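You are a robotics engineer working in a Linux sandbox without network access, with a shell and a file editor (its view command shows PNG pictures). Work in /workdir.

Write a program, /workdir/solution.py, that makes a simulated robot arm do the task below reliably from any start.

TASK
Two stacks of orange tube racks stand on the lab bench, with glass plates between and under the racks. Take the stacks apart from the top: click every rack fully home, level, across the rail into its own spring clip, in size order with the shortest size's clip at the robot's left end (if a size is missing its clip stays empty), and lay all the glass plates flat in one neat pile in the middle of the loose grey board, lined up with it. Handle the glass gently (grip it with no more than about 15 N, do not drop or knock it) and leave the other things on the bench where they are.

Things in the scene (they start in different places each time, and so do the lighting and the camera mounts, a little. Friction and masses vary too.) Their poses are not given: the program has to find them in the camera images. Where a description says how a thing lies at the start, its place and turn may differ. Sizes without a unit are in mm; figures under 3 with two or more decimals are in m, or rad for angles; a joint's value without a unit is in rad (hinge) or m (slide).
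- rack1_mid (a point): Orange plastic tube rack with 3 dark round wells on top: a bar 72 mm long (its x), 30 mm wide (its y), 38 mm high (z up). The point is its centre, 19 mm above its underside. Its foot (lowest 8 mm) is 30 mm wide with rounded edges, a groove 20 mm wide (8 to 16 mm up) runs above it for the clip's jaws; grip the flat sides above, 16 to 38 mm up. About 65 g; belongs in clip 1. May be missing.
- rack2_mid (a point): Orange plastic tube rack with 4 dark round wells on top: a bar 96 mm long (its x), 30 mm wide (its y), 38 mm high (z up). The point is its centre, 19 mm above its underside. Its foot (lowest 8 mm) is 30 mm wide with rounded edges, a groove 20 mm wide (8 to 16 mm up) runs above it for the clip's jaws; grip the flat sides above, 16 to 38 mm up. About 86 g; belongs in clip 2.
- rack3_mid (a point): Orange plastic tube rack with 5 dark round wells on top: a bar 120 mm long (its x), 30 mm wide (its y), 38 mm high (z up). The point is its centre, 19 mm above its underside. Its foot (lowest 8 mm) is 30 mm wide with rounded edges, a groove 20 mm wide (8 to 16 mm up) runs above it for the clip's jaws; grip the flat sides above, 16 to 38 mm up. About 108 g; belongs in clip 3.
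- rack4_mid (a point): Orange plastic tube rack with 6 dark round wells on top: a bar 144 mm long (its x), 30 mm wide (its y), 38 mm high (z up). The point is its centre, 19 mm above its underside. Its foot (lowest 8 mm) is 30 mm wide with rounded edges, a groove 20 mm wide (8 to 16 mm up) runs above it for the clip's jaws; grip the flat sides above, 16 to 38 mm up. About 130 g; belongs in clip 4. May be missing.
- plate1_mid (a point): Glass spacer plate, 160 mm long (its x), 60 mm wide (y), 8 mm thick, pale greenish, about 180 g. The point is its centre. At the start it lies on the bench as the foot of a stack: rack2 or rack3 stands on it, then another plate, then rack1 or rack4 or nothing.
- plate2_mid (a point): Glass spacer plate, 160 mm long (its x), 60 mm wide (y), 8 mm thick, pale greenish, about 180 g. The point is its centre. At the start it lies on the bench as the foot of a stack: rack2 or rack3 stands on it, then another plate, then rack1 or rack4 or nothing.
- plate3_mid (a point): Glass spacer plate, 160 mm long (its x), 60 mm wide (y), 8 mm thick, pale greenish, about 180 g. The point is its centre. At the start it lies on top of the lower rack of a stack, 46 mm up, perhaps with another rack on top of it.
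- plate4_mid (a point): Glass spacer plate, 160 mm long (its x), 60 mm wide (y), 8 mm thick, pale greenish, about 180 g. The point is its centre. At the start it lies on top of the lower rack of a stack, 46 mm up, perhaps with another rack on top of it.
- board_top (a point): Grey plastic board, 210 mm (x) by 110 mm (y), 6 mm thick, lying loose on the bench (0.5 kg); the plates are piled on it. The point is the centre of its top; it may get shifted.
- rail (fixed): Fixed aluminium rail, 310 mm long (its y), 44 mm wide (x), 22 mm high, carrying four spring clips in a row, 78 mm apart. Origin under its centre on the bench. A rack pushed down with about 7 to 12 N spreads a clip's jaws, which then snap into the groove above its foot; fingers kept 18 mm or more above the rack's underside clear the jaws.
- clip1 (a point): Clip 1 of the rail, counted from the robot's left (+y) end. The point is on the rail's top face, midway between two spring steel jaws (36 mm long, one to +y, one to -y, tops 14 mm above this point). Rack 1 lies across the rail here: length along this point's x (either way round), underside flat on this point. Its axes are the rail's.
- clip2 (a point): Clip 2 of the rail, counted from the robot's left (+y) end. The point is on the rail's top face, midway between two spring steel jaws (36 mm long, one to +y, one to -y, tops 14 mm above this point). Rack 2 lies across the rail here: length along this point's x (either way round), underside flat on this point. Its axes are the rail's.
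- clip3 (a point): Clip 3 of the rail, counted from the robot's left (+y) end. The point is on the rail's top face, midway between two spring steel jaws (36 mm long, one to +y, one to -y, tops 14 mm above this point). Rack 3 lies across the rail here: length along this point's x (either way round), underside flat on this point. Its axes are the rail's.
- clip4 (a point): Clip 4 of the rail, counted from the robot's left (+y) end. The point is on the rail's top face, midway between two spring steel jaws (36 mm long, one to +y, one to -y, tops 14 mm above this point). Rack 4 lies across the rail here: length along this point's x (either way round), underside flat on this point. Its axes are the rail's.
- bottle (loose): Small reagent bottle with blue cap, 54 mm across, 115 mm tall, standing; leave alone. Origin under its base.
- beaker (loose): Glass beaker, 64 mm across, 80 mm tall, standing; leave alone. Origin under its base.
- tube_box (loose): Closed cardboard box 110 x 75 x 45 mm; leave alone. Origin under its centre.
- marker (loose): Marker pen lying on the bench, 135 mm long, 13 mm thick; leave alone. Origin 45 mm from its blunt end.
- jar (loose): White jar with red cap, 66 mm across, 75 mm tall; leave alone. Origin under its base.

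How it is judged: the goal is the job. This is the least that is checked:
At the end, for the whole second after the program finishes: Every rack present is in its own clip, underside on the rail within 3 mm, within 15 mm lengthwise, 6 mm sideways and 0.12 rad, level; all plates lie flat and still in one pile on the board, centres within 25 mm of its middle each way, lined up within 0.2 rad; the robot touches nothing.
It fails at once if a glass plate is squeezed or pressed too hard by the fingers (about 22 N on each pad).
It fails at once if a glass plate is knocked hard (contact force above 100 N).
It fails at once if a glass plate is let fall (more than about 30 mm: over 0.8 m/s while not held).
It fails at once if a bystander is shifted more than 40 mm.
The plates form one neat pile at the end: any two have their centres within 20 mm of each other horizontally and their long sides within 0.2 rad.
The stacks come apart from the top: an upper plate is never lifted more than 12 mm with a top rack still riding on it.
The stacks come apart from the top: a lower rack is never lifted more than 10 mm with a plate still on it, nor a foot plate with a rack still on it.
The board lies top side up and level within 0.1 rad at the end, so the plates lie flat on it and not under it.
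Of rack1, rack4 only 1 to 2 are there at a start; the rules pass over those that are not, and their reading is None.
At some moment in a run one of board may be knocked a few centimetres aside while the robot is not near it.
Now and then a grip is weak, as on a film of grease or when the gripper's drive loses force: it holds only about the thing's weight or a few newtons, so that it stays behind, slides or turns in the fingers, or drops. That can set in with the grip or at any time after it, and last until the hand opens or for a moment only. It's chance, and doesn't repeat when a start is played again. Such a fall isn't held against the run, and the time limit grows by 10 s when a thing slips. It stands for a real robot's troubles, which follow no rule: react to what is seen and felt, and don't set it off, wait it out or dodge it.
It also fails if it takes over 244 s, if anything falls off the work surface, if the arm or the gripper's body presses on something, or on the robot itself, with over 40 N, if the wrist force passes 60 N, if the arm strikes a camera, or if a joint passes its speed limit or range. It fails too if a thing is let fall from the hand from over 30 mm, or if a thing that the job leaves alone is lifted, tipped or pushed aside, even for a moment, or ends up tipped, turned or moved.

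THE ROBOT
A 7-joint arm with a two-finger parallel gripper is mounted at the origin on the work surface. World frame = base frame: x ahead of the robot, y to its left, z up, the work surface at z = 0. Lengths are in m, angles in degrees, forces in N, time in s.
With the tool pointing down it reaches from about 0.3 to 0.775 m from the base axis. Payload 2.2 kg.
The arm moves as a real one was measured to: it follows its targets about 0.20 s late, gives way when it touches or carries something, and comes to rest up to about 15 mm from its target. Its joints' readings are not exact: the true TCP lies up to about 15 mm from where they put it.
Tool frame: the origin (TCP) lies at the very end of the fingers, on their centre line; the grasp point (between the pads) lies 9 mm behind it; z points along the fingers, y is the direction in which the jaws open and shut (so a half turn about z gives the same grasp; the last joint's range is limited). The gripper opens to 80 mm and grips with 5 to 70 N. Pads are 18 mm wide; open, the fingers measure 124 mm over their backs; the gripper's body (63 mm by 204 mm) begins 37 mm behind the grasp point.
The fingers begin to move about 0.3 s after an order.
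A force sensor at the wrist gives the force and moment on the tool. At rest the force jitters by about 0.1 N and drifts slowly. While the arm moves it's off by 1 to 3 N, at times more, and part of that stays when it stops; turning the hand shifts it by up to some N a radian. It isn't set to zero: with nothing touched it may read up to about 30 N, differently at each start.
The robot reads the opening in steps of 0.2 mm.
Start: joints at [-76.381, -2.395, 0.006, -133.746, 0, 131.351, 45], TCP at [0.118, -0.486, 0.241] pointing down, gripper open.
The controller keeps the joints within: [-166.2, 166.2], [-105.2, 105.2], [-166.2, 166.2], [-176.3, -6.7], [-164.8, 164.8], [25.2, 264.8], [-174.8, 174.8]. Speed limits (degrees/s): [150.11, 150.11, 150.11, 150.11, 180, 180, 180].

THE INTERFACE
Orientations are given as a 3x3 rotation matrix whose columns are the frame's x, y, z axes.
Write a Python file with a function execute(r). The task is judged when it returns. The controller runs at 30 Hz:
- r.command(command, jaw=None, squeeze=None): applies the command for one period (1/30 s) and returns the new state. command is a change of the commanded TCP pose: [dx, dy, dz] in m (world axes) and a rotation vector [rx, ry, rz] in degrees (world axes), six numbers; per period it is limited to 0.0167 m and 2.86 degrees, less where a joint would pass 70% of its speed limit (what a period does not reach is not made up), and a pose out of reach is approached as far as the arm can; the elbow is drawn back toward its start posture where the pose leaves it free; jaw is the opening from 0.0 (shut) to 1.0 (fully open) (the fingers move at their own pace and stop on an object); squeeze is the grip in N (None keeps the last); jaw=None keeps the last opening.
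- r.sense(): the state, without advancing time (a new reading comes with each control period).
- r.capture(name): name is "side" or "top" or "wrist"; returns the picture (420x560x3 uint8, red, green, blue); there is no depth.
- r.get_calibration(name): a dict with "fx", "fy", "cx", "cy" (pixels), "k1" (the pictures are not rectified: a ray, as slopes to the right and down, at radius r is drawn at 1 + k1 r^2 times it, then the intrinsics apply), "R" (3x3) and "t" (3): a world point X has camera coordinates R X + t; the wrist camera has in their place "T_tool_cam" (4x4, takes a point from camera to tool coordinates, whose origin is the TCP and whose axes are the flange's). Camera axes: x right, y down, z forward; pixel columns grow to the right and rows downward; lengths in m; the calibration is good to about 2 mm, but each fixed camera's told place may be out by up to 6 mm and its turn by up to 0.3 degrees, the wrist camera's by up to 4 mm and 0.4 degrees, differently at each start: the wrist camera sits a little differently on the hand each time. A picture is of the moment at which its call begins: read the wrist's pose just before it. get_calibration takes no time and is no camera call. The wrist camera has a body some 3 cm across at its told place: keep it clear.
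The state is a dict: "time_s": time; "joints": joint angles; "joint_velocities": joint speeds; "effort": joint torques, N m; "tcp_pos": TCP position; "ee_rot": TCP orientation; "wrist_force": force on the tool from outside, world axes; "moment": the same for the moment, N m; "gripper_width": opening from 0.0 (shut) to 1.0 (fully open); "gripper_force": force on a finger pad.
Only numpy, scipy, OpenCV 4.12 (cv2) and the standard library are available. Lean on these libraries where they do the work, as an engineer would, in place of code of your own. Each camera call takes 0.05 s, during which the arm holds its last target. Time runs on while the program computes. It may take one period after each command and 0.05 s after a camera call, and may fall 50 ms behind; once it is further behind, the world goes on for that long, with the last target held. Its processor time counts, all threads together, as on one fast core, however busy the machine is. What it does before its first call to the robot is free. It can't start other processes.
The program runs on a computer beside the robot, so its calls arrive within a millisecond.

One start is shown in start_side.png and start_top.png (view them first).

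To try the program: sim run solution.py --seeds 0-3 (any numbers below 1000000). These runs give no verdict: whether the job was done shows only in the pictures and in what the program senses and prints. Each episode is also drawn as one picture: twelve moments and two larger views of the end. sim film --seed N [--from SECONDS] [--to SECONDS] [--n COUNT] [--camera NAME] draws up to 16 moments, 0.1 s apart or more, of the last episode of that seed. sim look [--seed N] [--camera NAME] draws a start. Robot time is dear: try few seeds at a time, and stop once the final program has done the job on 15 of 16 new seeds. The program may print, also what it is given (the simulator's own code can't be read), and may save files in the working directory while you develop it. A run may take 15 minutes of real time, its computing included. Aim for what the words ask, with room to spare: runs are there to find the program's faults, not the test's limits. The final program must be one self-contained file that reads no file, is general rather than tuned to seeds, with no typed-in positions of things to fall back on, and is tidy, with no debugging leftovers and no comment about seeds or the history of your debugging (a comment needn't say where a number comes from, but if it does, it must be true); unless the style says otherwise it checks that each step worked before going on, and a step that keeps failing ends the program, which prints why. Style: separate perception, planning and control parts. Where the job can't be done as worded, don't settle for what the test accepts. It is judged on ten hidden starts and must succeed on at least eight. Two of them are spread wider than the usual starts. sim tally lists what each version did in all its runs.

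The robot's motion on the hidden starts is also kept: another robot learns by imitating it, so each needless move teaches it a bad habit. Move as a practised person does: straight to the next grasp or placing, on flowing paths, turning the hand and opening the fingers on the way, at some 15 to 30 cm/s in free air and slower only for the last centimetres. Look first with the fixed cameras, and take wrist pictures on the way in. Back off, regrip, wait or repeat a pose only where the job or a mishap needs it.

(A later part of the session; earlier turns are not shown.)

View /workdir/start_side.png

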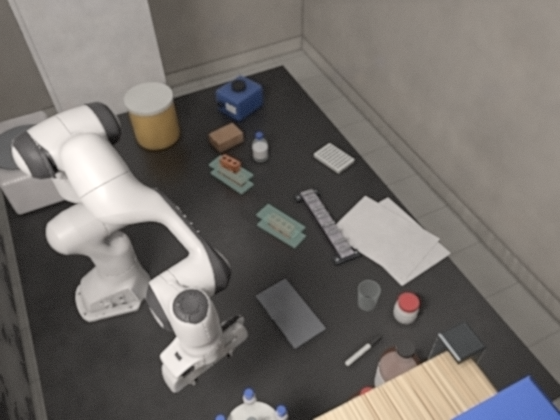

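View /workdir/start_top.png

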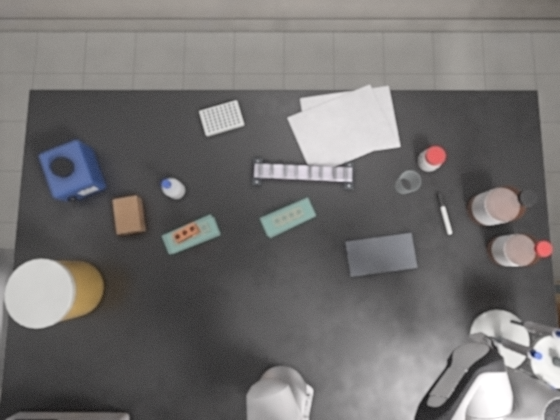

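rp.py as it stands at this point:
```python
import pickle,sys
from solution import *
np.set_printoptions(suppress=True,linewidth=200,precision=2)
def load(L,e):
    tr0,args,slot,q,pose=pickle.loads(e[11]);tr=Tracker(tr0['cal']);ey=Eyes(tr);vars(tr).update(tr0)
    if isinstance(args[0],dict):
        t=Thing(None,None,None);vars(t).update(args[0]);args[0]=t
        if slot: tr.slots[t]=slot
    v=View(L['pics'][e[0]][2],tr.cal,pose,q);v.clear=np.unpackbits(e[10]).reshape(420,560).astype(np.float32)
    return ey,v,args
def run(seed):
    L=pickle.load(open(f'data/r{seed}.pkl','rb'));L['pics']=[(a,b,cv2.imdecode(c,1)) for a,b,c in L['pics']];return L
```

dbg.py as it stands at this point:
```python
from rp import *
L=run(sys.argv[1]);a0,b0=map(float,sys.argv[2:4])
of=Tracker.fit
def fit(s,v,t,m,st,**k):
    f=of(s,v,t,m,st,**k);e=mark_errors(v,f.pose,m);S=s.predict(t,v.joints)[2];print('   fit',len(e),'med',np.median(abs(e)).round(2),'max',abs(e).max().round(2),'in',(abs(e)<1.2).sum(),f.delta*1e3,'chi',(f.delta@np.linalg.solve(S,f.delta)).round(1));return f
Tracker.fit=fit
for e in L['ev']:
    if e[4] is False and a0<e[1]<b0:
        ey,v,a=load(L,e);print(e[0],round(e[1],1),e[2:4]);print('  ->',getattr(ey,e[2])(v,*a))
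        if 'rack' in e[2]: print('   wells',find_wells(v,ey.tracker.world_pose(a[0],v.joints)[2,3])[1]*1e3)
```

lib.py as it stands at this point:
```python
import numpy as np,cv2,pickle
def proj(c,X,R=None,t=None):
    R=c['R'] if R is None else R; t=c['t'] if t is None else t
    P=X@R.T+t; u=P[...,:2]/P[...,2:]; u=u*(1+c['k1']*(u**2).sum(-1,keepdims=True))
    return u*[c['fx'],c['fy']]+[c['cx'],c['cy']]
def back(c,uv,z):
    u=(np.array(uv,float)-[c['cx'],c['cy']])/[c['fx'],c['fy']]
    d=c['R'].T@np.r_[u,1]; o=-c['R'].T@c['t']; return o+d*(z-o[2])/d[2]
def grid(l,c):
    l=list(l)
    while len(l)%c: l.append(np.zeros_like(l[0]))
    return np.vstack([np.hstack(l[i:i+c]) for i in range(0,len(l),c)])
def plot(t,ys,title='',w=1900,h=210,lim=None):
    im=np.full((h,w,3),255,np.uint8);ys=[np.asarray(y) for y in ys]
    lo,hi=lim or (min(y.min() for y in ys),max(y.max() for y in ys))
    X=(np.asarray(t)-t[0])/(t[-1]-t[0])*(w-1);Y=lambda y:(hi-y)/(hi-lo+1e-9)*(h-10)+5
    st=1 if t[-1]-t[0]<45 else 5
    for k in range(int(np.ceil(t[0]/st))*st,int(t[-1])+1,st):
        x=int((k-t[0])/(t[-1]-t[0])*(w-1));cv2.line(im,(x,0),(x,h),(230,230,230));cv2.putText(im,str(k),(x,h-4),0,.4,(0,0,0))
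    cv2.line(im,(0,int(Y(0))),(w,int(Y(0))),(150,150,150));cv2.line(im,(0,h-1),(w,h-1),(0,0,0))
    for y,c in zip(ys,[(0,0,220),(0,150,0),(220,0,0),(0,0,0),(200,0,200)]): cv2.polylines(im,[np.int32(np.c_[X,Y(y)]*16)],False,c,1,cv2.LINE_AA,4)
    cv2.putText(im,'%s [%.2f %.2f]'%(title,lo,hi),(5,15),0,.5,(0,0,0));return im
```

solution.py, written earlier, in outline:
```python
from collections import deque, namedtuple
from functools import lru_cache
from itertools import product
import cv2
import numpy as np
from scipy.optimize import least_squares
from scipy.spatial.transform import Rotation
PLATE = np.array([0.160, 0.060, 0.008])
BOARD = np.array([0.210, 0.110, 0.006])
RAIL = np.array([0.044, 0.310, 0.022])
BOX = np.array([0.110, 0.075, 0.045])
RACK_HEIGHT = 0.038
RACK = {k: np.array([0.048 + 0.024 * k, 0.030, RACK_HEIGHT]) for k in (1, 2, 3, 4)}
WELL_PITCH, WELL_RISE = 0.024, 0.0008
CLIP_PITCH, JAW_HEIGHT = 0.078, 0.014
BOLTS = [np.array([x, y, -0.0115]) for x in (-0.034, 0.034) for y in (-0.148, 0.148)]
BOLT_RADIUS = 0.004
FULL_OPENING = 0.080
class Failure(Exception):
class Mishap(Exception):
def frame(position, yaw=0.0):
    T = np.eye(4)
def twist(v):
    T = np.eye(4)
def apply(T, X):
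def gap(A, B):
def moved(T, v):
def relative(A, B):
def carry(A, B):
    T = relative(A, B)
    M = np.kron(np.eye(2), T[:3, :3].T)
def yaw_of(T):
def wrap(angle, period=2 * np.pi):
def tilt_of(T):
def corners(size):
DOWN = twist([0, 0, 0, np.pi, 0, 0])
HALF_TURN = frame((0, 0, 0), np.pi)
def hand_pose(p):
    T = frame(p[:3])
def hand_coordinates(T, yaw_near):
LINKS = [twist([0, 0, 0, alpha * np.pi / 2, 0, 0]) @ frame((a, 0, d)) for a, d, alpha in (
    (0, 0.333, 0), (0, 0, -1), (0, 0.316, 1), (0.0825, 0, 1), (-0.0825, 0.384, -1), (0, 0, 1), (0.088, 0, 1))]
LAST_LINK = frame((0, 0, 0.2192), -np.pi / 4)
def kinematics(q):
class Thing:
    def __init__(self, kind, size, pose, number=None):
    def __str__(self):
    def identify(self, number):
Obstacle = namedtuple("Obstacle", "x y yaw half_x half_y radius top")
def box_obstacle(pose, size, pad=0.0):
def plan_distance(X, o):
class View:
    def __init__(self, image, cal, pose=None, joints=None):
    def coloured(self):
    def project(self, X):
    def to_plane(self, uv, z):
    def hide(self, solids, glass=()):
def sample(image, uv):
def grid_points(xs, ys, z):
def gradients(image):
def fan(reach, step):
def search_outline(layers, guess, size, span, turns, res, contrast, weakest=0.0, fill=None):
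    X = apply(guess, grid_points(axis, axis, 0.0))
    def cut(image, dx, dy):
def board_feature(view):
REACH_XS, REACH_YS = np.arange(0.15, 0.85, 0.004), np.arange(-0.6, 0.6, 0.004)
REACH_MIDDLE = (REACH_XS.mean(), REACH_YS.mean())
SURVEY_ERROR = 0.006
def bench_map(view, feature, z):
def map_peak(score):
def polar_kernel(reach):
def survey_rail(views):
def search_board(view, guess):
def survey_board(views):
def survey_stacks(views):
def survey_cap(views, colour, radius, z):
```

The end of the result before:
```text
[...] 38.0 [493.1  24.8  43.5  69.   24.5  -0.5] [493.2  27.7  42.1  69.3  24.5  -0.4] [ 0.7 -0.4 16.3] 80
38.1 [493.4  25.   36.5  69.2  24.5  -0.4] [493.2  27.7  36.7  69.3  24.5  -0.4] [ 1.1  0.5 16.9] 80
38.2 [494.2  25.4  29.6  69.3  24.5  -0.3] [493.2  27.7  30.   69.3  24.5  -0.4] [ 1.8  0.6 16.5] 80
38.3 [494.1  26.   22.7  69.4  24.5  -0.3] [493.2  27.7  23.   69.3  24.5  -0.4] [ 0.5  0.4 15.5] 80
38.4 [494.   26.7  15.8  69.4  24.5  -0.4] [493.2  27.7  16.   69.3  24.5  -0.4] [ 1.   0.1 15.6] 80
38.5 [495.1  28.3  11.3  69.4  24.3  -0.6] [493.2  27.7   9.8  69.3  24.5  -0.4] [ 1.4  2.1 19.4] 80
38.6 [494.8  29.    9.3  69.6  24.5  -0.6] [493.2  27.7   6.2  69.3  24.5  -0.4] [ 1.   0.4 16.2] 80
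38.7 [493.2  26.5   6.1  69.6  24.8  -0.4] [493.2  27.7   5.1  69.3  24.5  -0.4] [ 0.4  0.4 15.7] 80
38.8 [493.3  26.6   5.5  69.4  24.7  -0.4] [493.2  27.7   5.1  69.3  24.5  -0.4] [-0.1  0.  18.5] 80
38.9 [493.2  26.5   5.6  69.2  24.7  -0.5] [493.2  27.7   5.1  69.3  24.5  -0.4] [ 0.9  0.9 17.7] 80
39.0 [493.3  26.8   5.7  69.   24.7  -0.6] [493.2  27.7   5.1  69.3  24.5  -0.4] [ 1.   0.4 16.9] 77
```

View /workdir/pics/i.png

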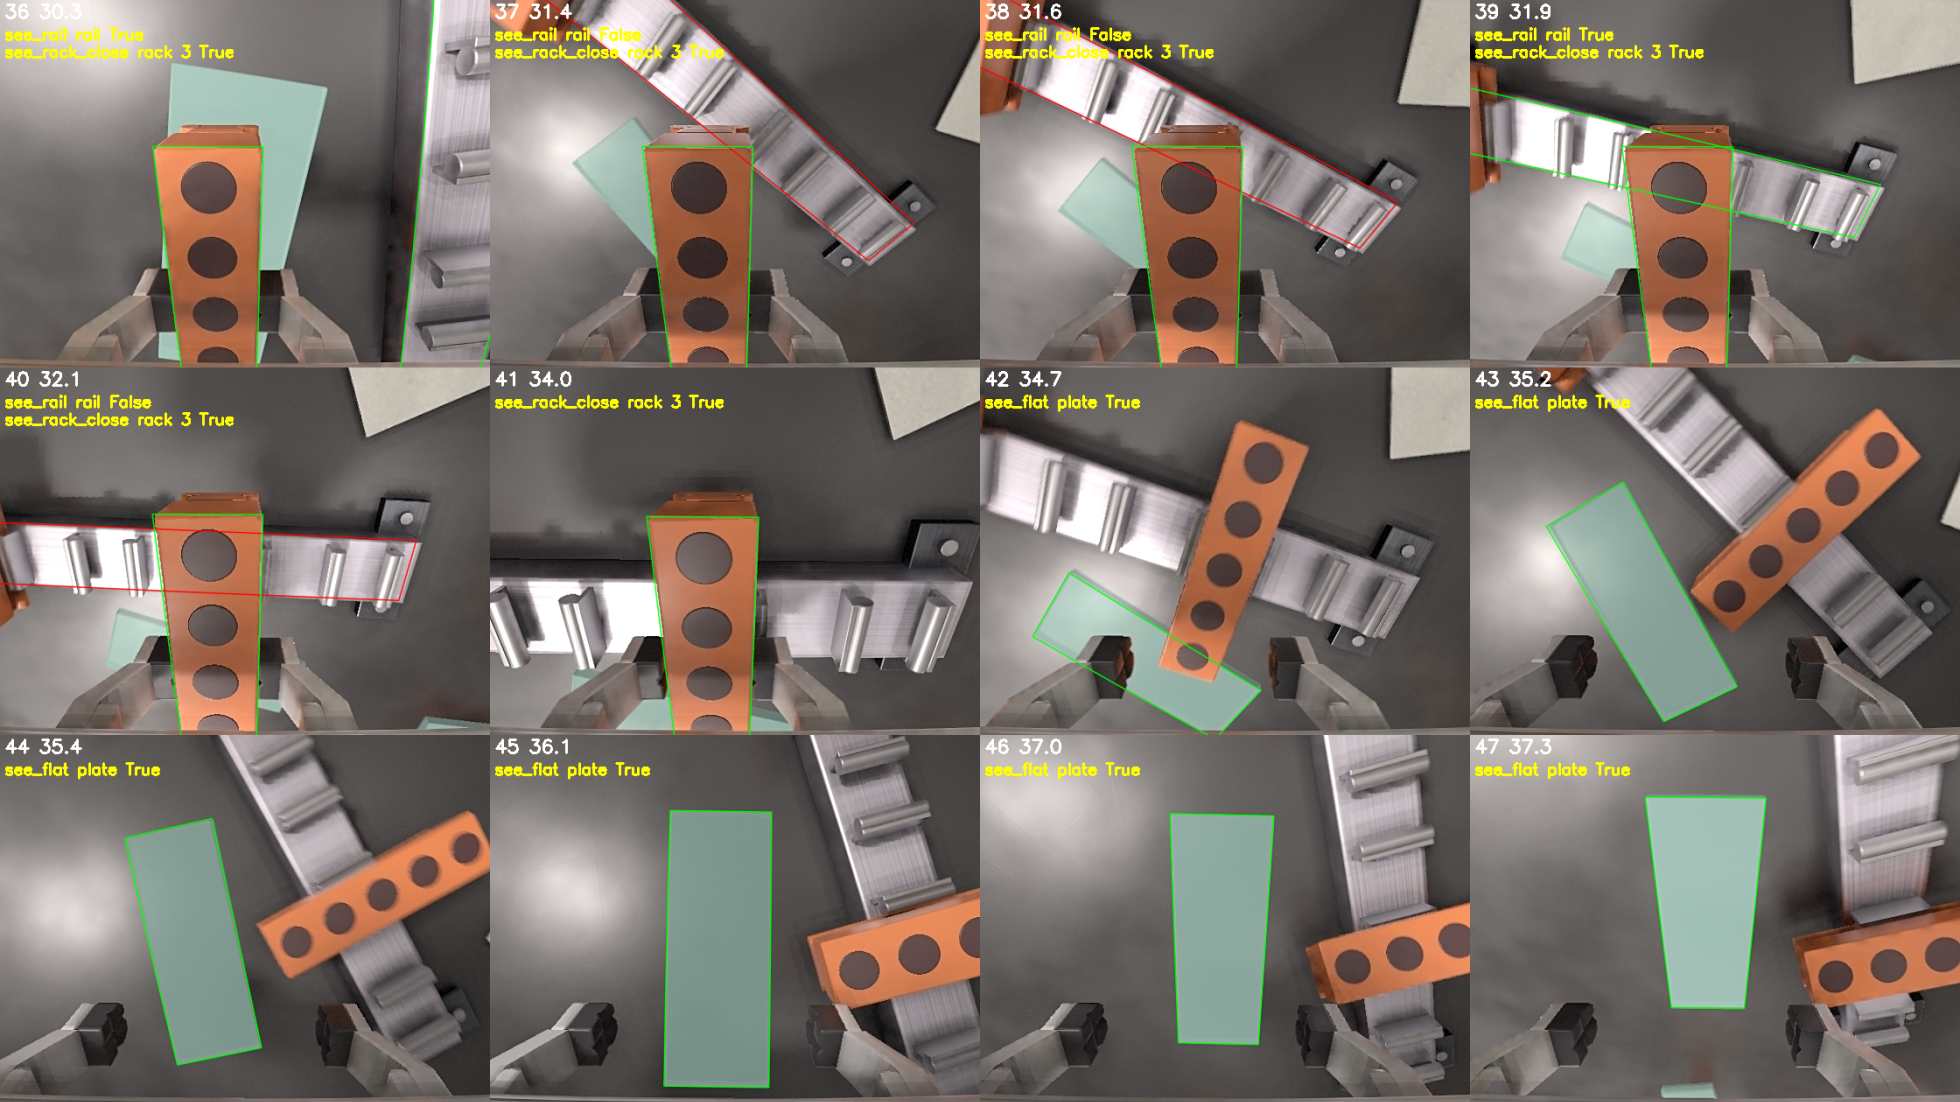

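```bash
cd /workdir && cat > mkscenes.py <<'E'
from solution import *
import pickle
out=[]
for s in range(48):
    d=pickle.load(open(f'data/s{s}.pkl','rb'));vs=View(d['top'],d['ctop']),View(d['side'],d['cside'])
    rail,board,st=survey_rail(vs),survey_board(vs),survey_stacks(vs)
    by=survey_bystanders(vs,[rail,board]+[k[0] for k in st])
    out.append((rail,board,st,by))
pickle.dump(out,open('data/scenes.pkl','wb'))
E
python3 mkscenes.py; cat > t11.py <<'E'
from solution import *
import solution,pickle,time,copy
names=['cap','bottle','jar','box','beaker','rail']
for s,(rail,board,st,by) in enumerate(pickle.load(open('data/scenes.pkl','rb'))):
    line=[]
    for order in ((2,3),(3,2)):
        sc=Scene(rail,board,copy.deepcopy(st),by);hand=np.array([.12,-.49,.24,-1.33,0,0]);o=[]
        while any(sc.stacks):
            p=plan_step(sc,hand)
            k=sc.stacks[p.stack];h=len(k);t=k.pop()
            if len(k)==2:k[1].identify(order[p.stack])
            obs=list(zip(names,sc.fixtures()))+[('clipped',box_obstacle(c.pose,c.size)) for c in sc.clipped]+[('stack',box_obstacle(c.pose,c.size)) for kk in sc.stacks if kk is not k for c in kk]
            X=apply(t.pose@grasp_frame(t.kind,p.grasp,p.pick_turned),hand_points(OPENING[t.kind]))
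            a=min((float(clearance(X,[ob])),n) for n,ob in obs)
            t.pose=sc.destinations(t,len(sc.pile))[0];(sc.pile if t.kind=='plate' else sc.clipped).append(t)
            T=t.pose@grasp_frame(t.kind,p.grasp,p.place_turned);hand=hand_coordinates(T,wrist_yaw(T)[0])
            X=apply(T,hand_points(t.size[1]+.012))
            b=min((float(clearance(X,[ob])),n) for n,ob in obs if t.kind=='plate' or n not in('rail','clipped'))
            if any(p.grasp) or min(a[0],b[0])<.006: o.append(f'h{h}({p.grasp.shift*1e3:.0f},{np.degrees(p.grasp.lean):.0f})'+''.join(f' {w}:{x[1]}{x[0]*1e3:.0f}' for w,x in(('pick',a),('put',b)) if x[0]<.0079))
        line.append('; '.join(o))
    if any(line):print(s,line[0],' || ',line[1] if line[1]!=line[0] else 'same')
E
python3 t11.py
```

```text
0 h1(0,-12) pick:bottle7 put:clipped7  ||  same
1   ||  h1(-30,-24)
4 h1(-10,0)  ||  same
6 h2(10,12) pick:beaker1; h1(30,12) pick:beaker-3  ||  h2(10,12) pick:beaker1; h1(-30,-12) pick:beaker-3
8 h3(20,24) put:bottle6; h3(20,24) put:bottle6; h1(20,24) put:bottle6; h1(20,24) put:bottle6  ||  same
11 h3(10,12); h3(10,12); h1(-10,-12); h1(10,12)  ||  same
12 h1(-20,-24)  ||  same
13 h1(0,-12)  ||  same
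19 h1(-10,0) pick:clipped7  ||  same
25 h4(10,12)  ||  same
27 h1(20,24)  ||  same
29 h1(20,24) pick:clipped6  ||  same
30 h3(-20,-12); h1(-10,-12); h4(0,-24); h3(-10,0); h1(-10,0)  ||  h3(-20,-12); h1(10,12) pick:rail6; h4(0,-24); h3(-10,0); h1(-10,0)
31 h2(-10,-12) pick:beaker4; h1(-30,0) pick:jar6  ||  same
33   ||  h1(-20,-24) pick:rail-1
34 h1(0,-12) pick:box7  ||  same
35 h3(0,-12)  ||  same
37 h4(0,-24); h3(0,12)  ||  same
42 h4(20,0) put:bottle5; h1(10,0) pick:beaker2  ||  h4(20,0) put:bottle5; h1(-10,0) pick:beaker2
44 h4(-10,-12)  ||  same
45   ||  h1(-20,-12)
```

```bash
cd /workdir && sim film --seed 33 --from 37.6 --to 42.1 --n 16 --camera wrist; python3 - <<'E'
import rp
from solution import *
np.set_printoptions(suppress=True,linewidth=200,precision=1)
L=rp.run(33)
for s in L['steps'][::3]:
    if 39<s[0]<42.5: print(round(s[0],1),hand_coordinates(s[2],1)*[1e3,1e3,1e3,57.3,57.3,57.3],s[3]['wrist_force'],round(s[3]['gripper_width']*80))
E
python3 dbg.py 33 31 33
```

```text
picture: /workdir/pics/part_1_33.png
39.1 [493.6  26.6   5.8  69.   24.7  -0.5] [ 1.2  0.7 16.3] 68
39.2 [493.9  26.5   5.9  69.1  24.6  -0.5] [ 0.8  0.9 16.4] 59
39.3 [493.9  26.5   5.9  69.1  24.6  -0.4] [ 0.8  0.1 16.3] 59
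39.4 [494.   26.6   5.9  69.2  24.6  -0.4] [ 0.9  0.  16. ] 59
39.5 [493.7  26.8   6.4  69.4  24.6  -0.3] [ 1.6  0.1 13.2] 59
39.6 [493.4  27.9  11.   69.6  24.3  -0.2] [ 1.7  0.4 11.4] 59
39.7 [493.7  27.9  25.1  69.6  24.4  -0.1] [ 1.1  0.8 12. ] 59
39.8 [494.7  28.5  46.8  69.4  24.5  -0.3] [ 0.5 -0.7 14.2] 59
39.9 [493.9  32.7  69.1  69.3  24.4  -0.5] [ 1.8 -0.8 13.8] 59
40.0 [489.9  42.4  86.   69.5  24.4  -0.5] [ 1.3 -1.4 15.1] 59
40.1 [484.9  59.3  95.2  70.1  24.4  -0.2] [ 1.2 -1.5 15.3] 59
40.2 [479.3  81.4  97.8  70.7  24.3  -0.2] [ 1.3 -0.7 14.2] 59
40.3 [472.9 106.   98.2  71.3  24.4  -0.2] [-0.3 -0.2 13.9] 59
40.4 [467.4 132.3  98.9  71.8  24.4  -0.2] [ 2.8  1.1 14. ] 59
40.5 [461.8 159.1  98.6  72.3  24.3  -0.2] [ 0.6  1.7 14.9] 59
40.6 [455.5 185.3  97.7  72.8  24.3  -0.1] [ 1.  -1.2 14.6] 59
40.7 [449.4 211.4  97.5  73.4  24.3  -0.1] [ 1.  -0.4 13.5] 59
40.8 [443.6 237.8  97.7  73.9  24.2  -0.1] [ 1.2  1.  12.8] 59
40.9 [434.3 277.3  97.8  74.7  24.2  -0.1] [ 0.8  0.4 15.6] 59
41.0 [428.4 300.6  96.9  75.3  24.2  -0.1] [ 0.7 -0.8 15.2] 59
41.2 [420.  334.2  89.6  76.   24.7   0.1] [ 0.1  1.1 14.7] 59
41.3 [413.2 355.   73.1  76.5  25.1   0. ] [-0.2  0.7 13.4] 59
41.4 [411.4 360.4  60.3  76.6  25.3   0.1] [-0.3  1.5 12.3] 59
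41.6 [413.7 362.2  46.1  76.6  25.   -0.1] [ 1.2  0.2 13.4] 59
41.7 [414.4 361.9  41.7  76.6  24.9  -0.1] [ 1.6  0.5 13.2] 59
41.8 [414.4 361.2  40.7  76.6  25.1  -0.2] [ 1.   0.6 13.6] 59
41.9 [414.4 361.1  40.5  76.6  25.2  -0.3] [ 1.3  0.5 14. ] 59
42.0 [414.  361.7  38.6  76.5  25.1  -0.4] [ 0.8  0.8 14.7] 59
42.1 [414.1 361.8  35.8  76.3  25.1  -0.4] [ 1.1  0.6 14.2] 59
42.2 [414.4 361.4  32.9  76.2  25.1  -0.4] [ 1.2 -0.3 14.5] 59
42.3 [414.4 361.5  30.2  76.1  25.1  -0.4] [ 1.2 -0.1 13.8] 59
42.4 [414.3 361.7  28.   76.1  25.1  -0.5] [ 0.4  1.  23.8] 59
42.5 [414.4 362.   28.1  76.2  25.1  -0.5] [ 1.1  0.3 14.4] 59
37 31.4 ('see_rail', 'rail')
   fit 12 med 0.17 max 0.5 in 12 [-1.33 -3.01  0.84 -6.5   2.38 -7.07] chi 38.1
   fit 80 med 0.59 max 3.73 in 63 [-0.53 -1.32  0.15 -2.53  1.35 -8.81] chi 13.7
   fit 79 med 0.64 max 3.74 in 64 [-0.52 -1.31  0.18 -2.5   1.33 -8.7 ] chi 13.5
  -> False
38 31.6 ('see_rail', 'rail')
   fit 12 med 0.2 max 0.39 in 12 [-1.22 -2.73  1.   -6.21  1.09 -6.34] chi 37.0
   fit 80 med 0.82 max 3.41 in 55 [-0.6  -1.19  0.31 -3.06  0.85 -8.24] chi 14.0
   fit 78 med 0.73 max 3.4 in 56 [-0.56 -1.24  0.24 -3.24  0.76 -8.53] chi 14.5
  -> False
40 32.1 ('see_rail', 'rail')
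   fit 22 med 1.83 max 3.79 in 5 [  0.73  -3.51  -0.85   9.88 -16.78 -12.51] chi 86.0
   fit 76 med 0.37 max 5.36 in 57 [-0.16 -0.95  0.31 -3.54 -2.01 -4.96] chi 8.4
   fit 74 med 0.34 max 5.3 in 55 [-0.2  -0.96  0.27 -3.39 -2.14 -4.73] chi 7.9
  -> False
```

View /workdir/pics/part_1_33.png

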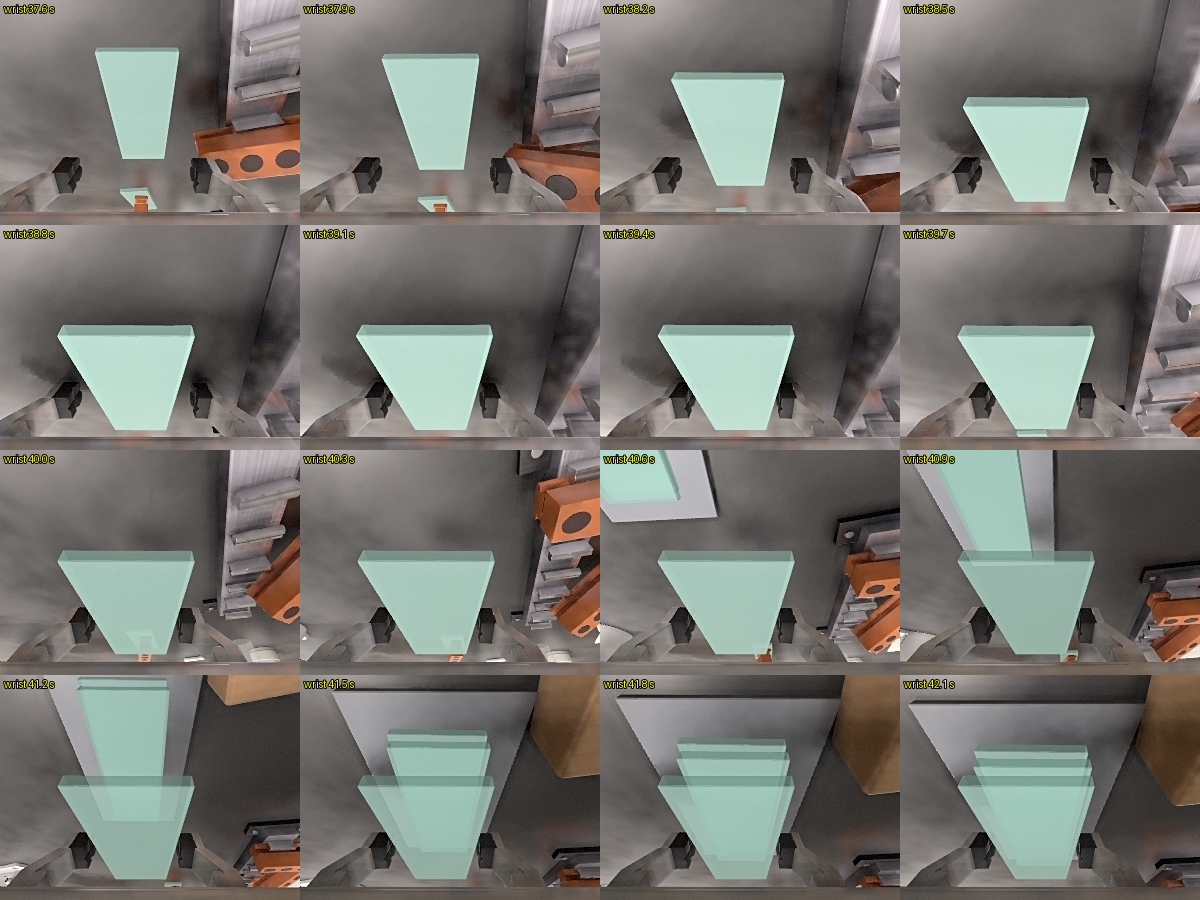

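```bash
cd /workdir && cat > t12.py <<'E'
from rp import *
from lib import grid
import solution
o=[]
for seed in (0,1,2,3,6,8,33):
    try: L=run(seed)
    except Exception as e: print(seed,e);continue
    # batch fit of rail pictures: offsets, mount, rail pose, lag
    obs=[]
    for e in L['ev']:
        if e[2]=='see_rail' and len(e)>11:
            ey,v,a=load(L,e);rec=[]
            of=ey.tracker.fit
            def fit(v,t,m,st,**k):
                rec.append(m);return of(v,t,m,st,**k)
            ey.tracker.fit=fit;ey.see_rail(v,a[0])
            if rec: obs.append((v,rec[-1],np.radians(L['pics'][e[0]][0]['joint_velocities'])));rail=a[0].pose;tr=ey.tracker
    if not obs: continue
    m0=np.array(tr.cal['T_tool_cam'])@twist(np.r_[0,0,0,0,0,0])
    def res(x,lag):
        r=[]
        for v,m,qd in obs:
            v.pose=kinematics(v.joints+x[:7]-lag*x[19]*qd)[0]@tr.mount@twist(x[7:13])
            r.append(mark_errors(v,rail@twist(x[13:19]),m))
        return np.r_[np.concatenate(r),x[:19]/np.r_[[.012]*7,[.001]*3,[.004]*3,.01,.01,.0002,.001,.001,.03],x[19]/.1]
    for lag in (0,1):
        f=least_squares(res,np.r_[tr.offsets,np.zeros(13)],args=(lag,),loss='cauchy',f_scale=.5,x_scale=.001)
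        print(seed,len(obs),'lag',lag,'cost',round(f.cost,1),'med',np.median(abs(f.fun)).round(2),'ms',(f.x[19]*1e3).round(1))
    e=L['ev'][0];im=L['pics'][e[0]][2];v=View(im,L['cal']['wrist'],e[7]);T=e[6][0][1]
    k=6;d=cv2.resize(im[:,:,::-1],None,fx=k,fy=k,interpolation=cv2.INTER_CUBIC)
    for ed in pad_edges(L['pics'][e[0]][0]['gripper_width']*.08):
        for p in v.project(apply(T,ed.points)): cv2.circle(d,tuple(np.int32((p+.5)*k)),2,(0,0,255),-1)
    if seed in (6,8,33):o.append(np.hstack([d[280*k:385*k,70*k:190*k],d[280*k:385*k,330*k:450*k]]))
cv2.imwrite('pics/d.png',np.vstack(o))
E
python3 t12.py
```

View /workdir/pics/d.png

```text
0 39 lag 0 cost 117.4 med 0.18 ms 0.0
0 39 lag 1 cost 116.0 med 0.17 ms -0.6
Traceback (most recent call last):
  File "/workdir/t12.py", line 29, in <module>
    e=L['ev'][0];im=L['pics'][e[0]][2];v=View(im,L['cal']['wrist'],e[7]);T=e[6][0][1]
                                                                           ~~~~^^^
IndexError: list index out of range
```

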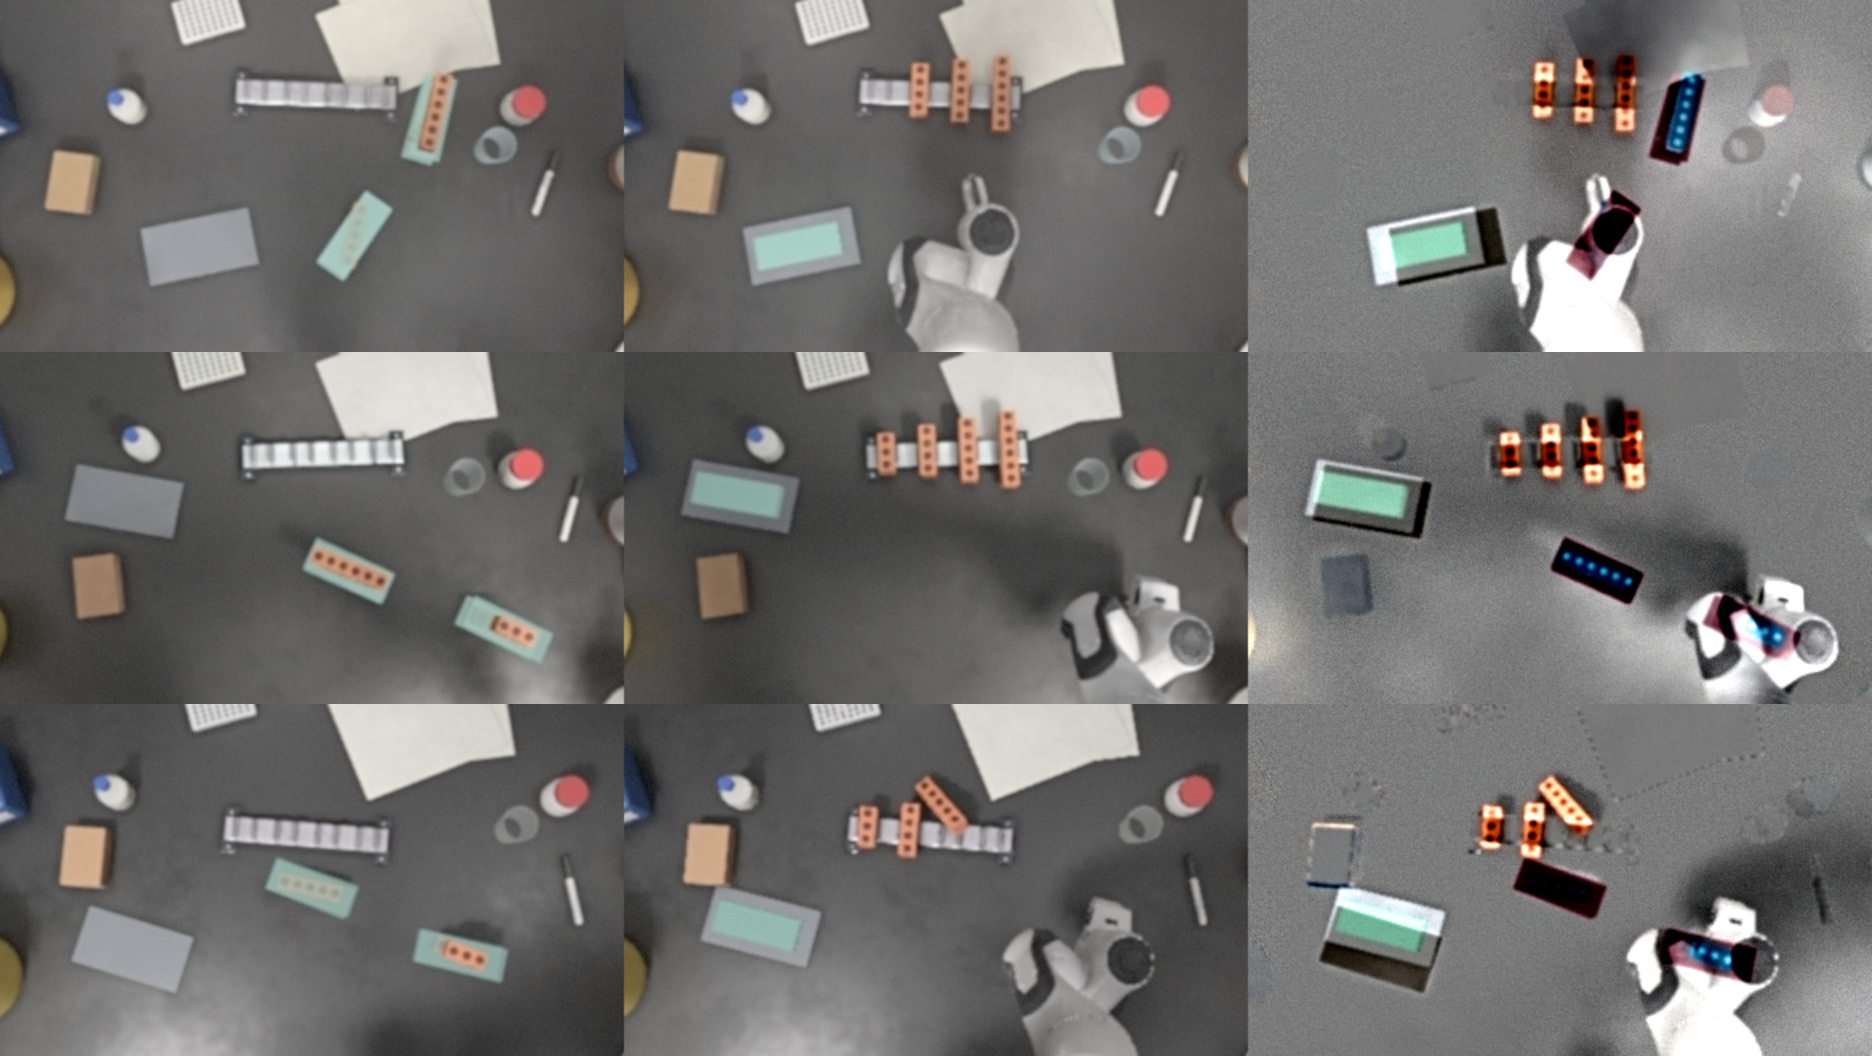

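```bash
cd /workdir && sed -i 's/;T=e\[6\]\[0\]\[1\]/;T=kinematics(np.radians(L["pics"][e[0]][0]["joints"])+e[8])[0]/' t12.py && python3 t12.py
```

View /workdir/pics/d.png

```text
0 39 lag 0 cost 117.4 med 0.18 ms 0.0
0 39 lag 1 cost 116.0 med 0.17 ms -0.6
1 16 lag 0 cost 74.8 med 0.23 ms 0.0
1 16 lag 1 cost 74.8 med 0.22 ms -0.2
2 12 lag 0 cost 54.0 med 0.28 ms 0.0
2 12 lag 1 cost 48.7 med 0.24 ms 3.0
3 pickle data was truncated
6 11 lag 0 cost 26.1 med 0.13 ms 0.0
6 11 lag 1 cost 26.0 med 0.13 ms 0.5
8 13 lag 0 cost 88.3 med 0.45 ms 0.0
8 13 lag 1 cost 86.5 med 0.46 ms 1.6
33 12 lag 0 cost 119.7 med 0.51 ms 0.0
33 12 lag 1 cost 82.6 med 0.31 ms 5.6
```

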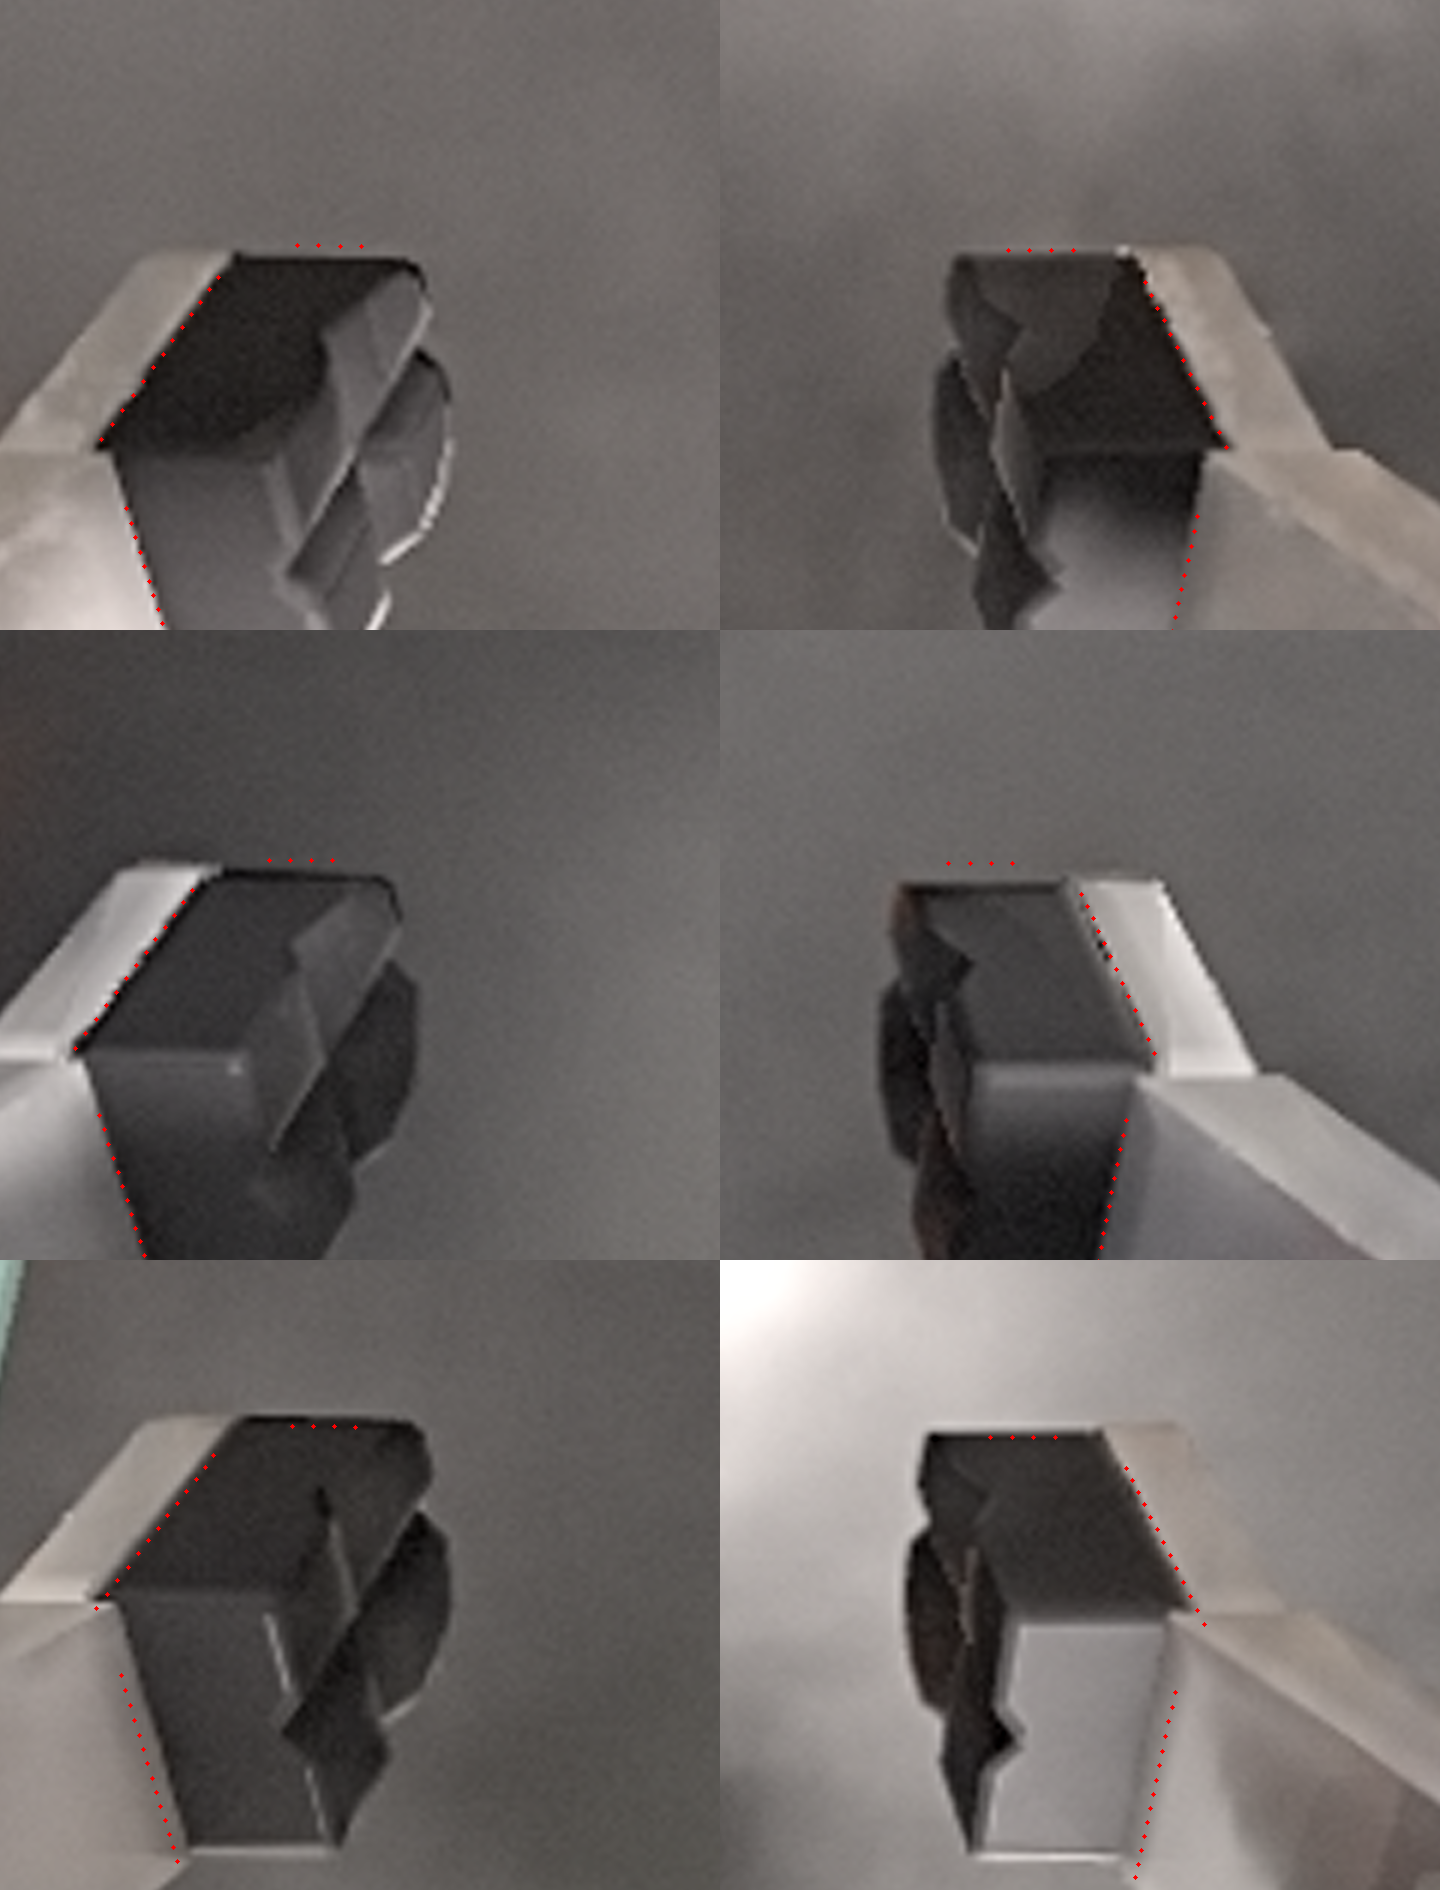

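```bash
cd /workdir && cat > t13.py <<'E'
from rp import *
import solution
def edges(opening,lower):
    def both(a, b):
        a, b = (np.array(p) / 1000 + [0, opening / 2, 0] for p in (a, b))
        return [segment(a, b, 0.001), segment(b * [1, -1, 1], a * [1, -1, 1], 0.001)]
    seams = both((8.1, 9.6, -4.2), (8.1, 9.6, -17.2)) + (both((6.1, 7.8, -18.7), (-7.9, 7.8, -18.7)) if lower else [])
    return join(seams), join(both((8.1, 2, -2), (8.1, 7, -2))+both((8.1, 2, -2), (8.1, 7, -2))*(not lower))
for seed in (0,1,2,6,8,33):
    L=run(seed);mount=np.array(L['cal']['wrist']['T_tool_cam'])@twist(np.r_[0,0,0,L['ev'][-1][9][3:]])
    for lower in (1,0):
        solution.pad_edges=lambda o:edges(o,lower)
        R=[];n=0
        for st,nm,im in L['pics']:
            w=st['gripper_width']*.08
            if nm!='wrist' or st['gripper_force']>1 or min(abs(w-.08),abs(w-.05))>.0005: continue
            tr=Tracker(L['cal']['wrist']);tr.mount=mount;tr.covariance[10:13,10:13]*=.01;ey=Eyes(tr);n+=1
            if ey.see_fingers(tr.view(im,np.radians(st['joints'])),w): R.append(np.r_[gap(tr.mount,mount)[:3]*1e3,w])
        R=np.array(R);print(seed,lower,len(R),'/',n,'first',R[0,:3],'med80',np.median(R[R[:,3]>.07,:3],0),'med50',np.median(R[R[:,3]<.07,:3],0),'sd',R[:,:3].std(0),'used',L['ev'][-1][9][:3]*1e3)
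E
python3 t13.py
```

```text
0 1 24 / 24 first [ 1.59 -1.46  0.51] med80 [ 1.56 -1.43  0.44] med50 [ 1.95 -1.5   0.55] sd [0.21 0.05 0.17] used [ 1.03 -0.17  2.14]
0 0 24 / 24 first [ 1.5  -1.56  1.42] med80 [ 1.47 -1.44  1.05] med50 [ 1.76 -1.42  1.02] sd [0.16 0.07 0.33] used [ 1.03 -0.17  2.14]
1 1 23 / 23 first [1.21 2.54 0.27] med80 [1.17 2.59 0.2 ] med50 [ 1.56  2.85 -0.21] sd [0.42 0.32 0.54] used [2.17 3.29 0.95]
1 0 23 / 23 first [0.94 2.83 1.03] med80 [0.9  2.87 1.03] med50 [1.28 3.   0.59] sd [0.2  0.07 0.26] used [2.17 3.29 0.95]
2 1 27 / 27 first [ 2.53  0.36 -1.26] med80 [ 2.26  0.23 -1.27] med50 [ 2.76  0.29 -1.28] sd [0.27 0.04 0.04] used [3.13 0.59 0.53]
2 0 27 / 27 first [ 2.31  0.41 -0.26] med80 [ 2.15  0.22 -0.26] med50 [ 2.55  0.34 -0.78] sd [0.25 0.14 0.35] used [3.13 0.59 0.53]
6 1 19 / 19 first [ 0.07 -0.64  2.63] med80 [ 0.   -0.61  2.54] med50 [ 0.39 -0.64  2.53] sd [0.19 0.02 0.08] used [-0.88 -0.88  1.41]
6 0 19 / 19 first [-0.11 -0.54  3.49] med80 [-0.16 -0.56  3.54] med50 [ 0.19 -0.5   3.18] sd [0.17 0.03 0.18] used [-0.88 -0.88  1.41]
8 1 24 / 24 first [0.47 1.66 0.02] med80 [0.55 1.92 0.71] med50 [0.75 2.03 1.11] sd [0.14 0.2  0.51] used [ 0.81  2.29 -1.14]
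8 0 24 / 24 first [0.48 1.52 1.19] med80 [0.55 1.71 1.21] med50 [0.83 1.86 0.81] sd [0.16 0.1  0.2 ] used [ 0.81  2.29 -1.14]
33 1 23 / 23 first [-4.11  0.03 -1.14] med80 [-3.95  0.52 -2.05] med50 [-3.66  0.51 -2.04] sd [0.18 0.1  0.19] used [-3.04  0.68 -0.68]
33 0 23 / 23 first [-4.12  0.44 -1.22] med80 [-4.03  0.34 -1.54] med50 [-3.79  0.54 -1.7 ] sd [0.16 0.12 0.2 ] used [-3.04  0.68 -0.68]
```

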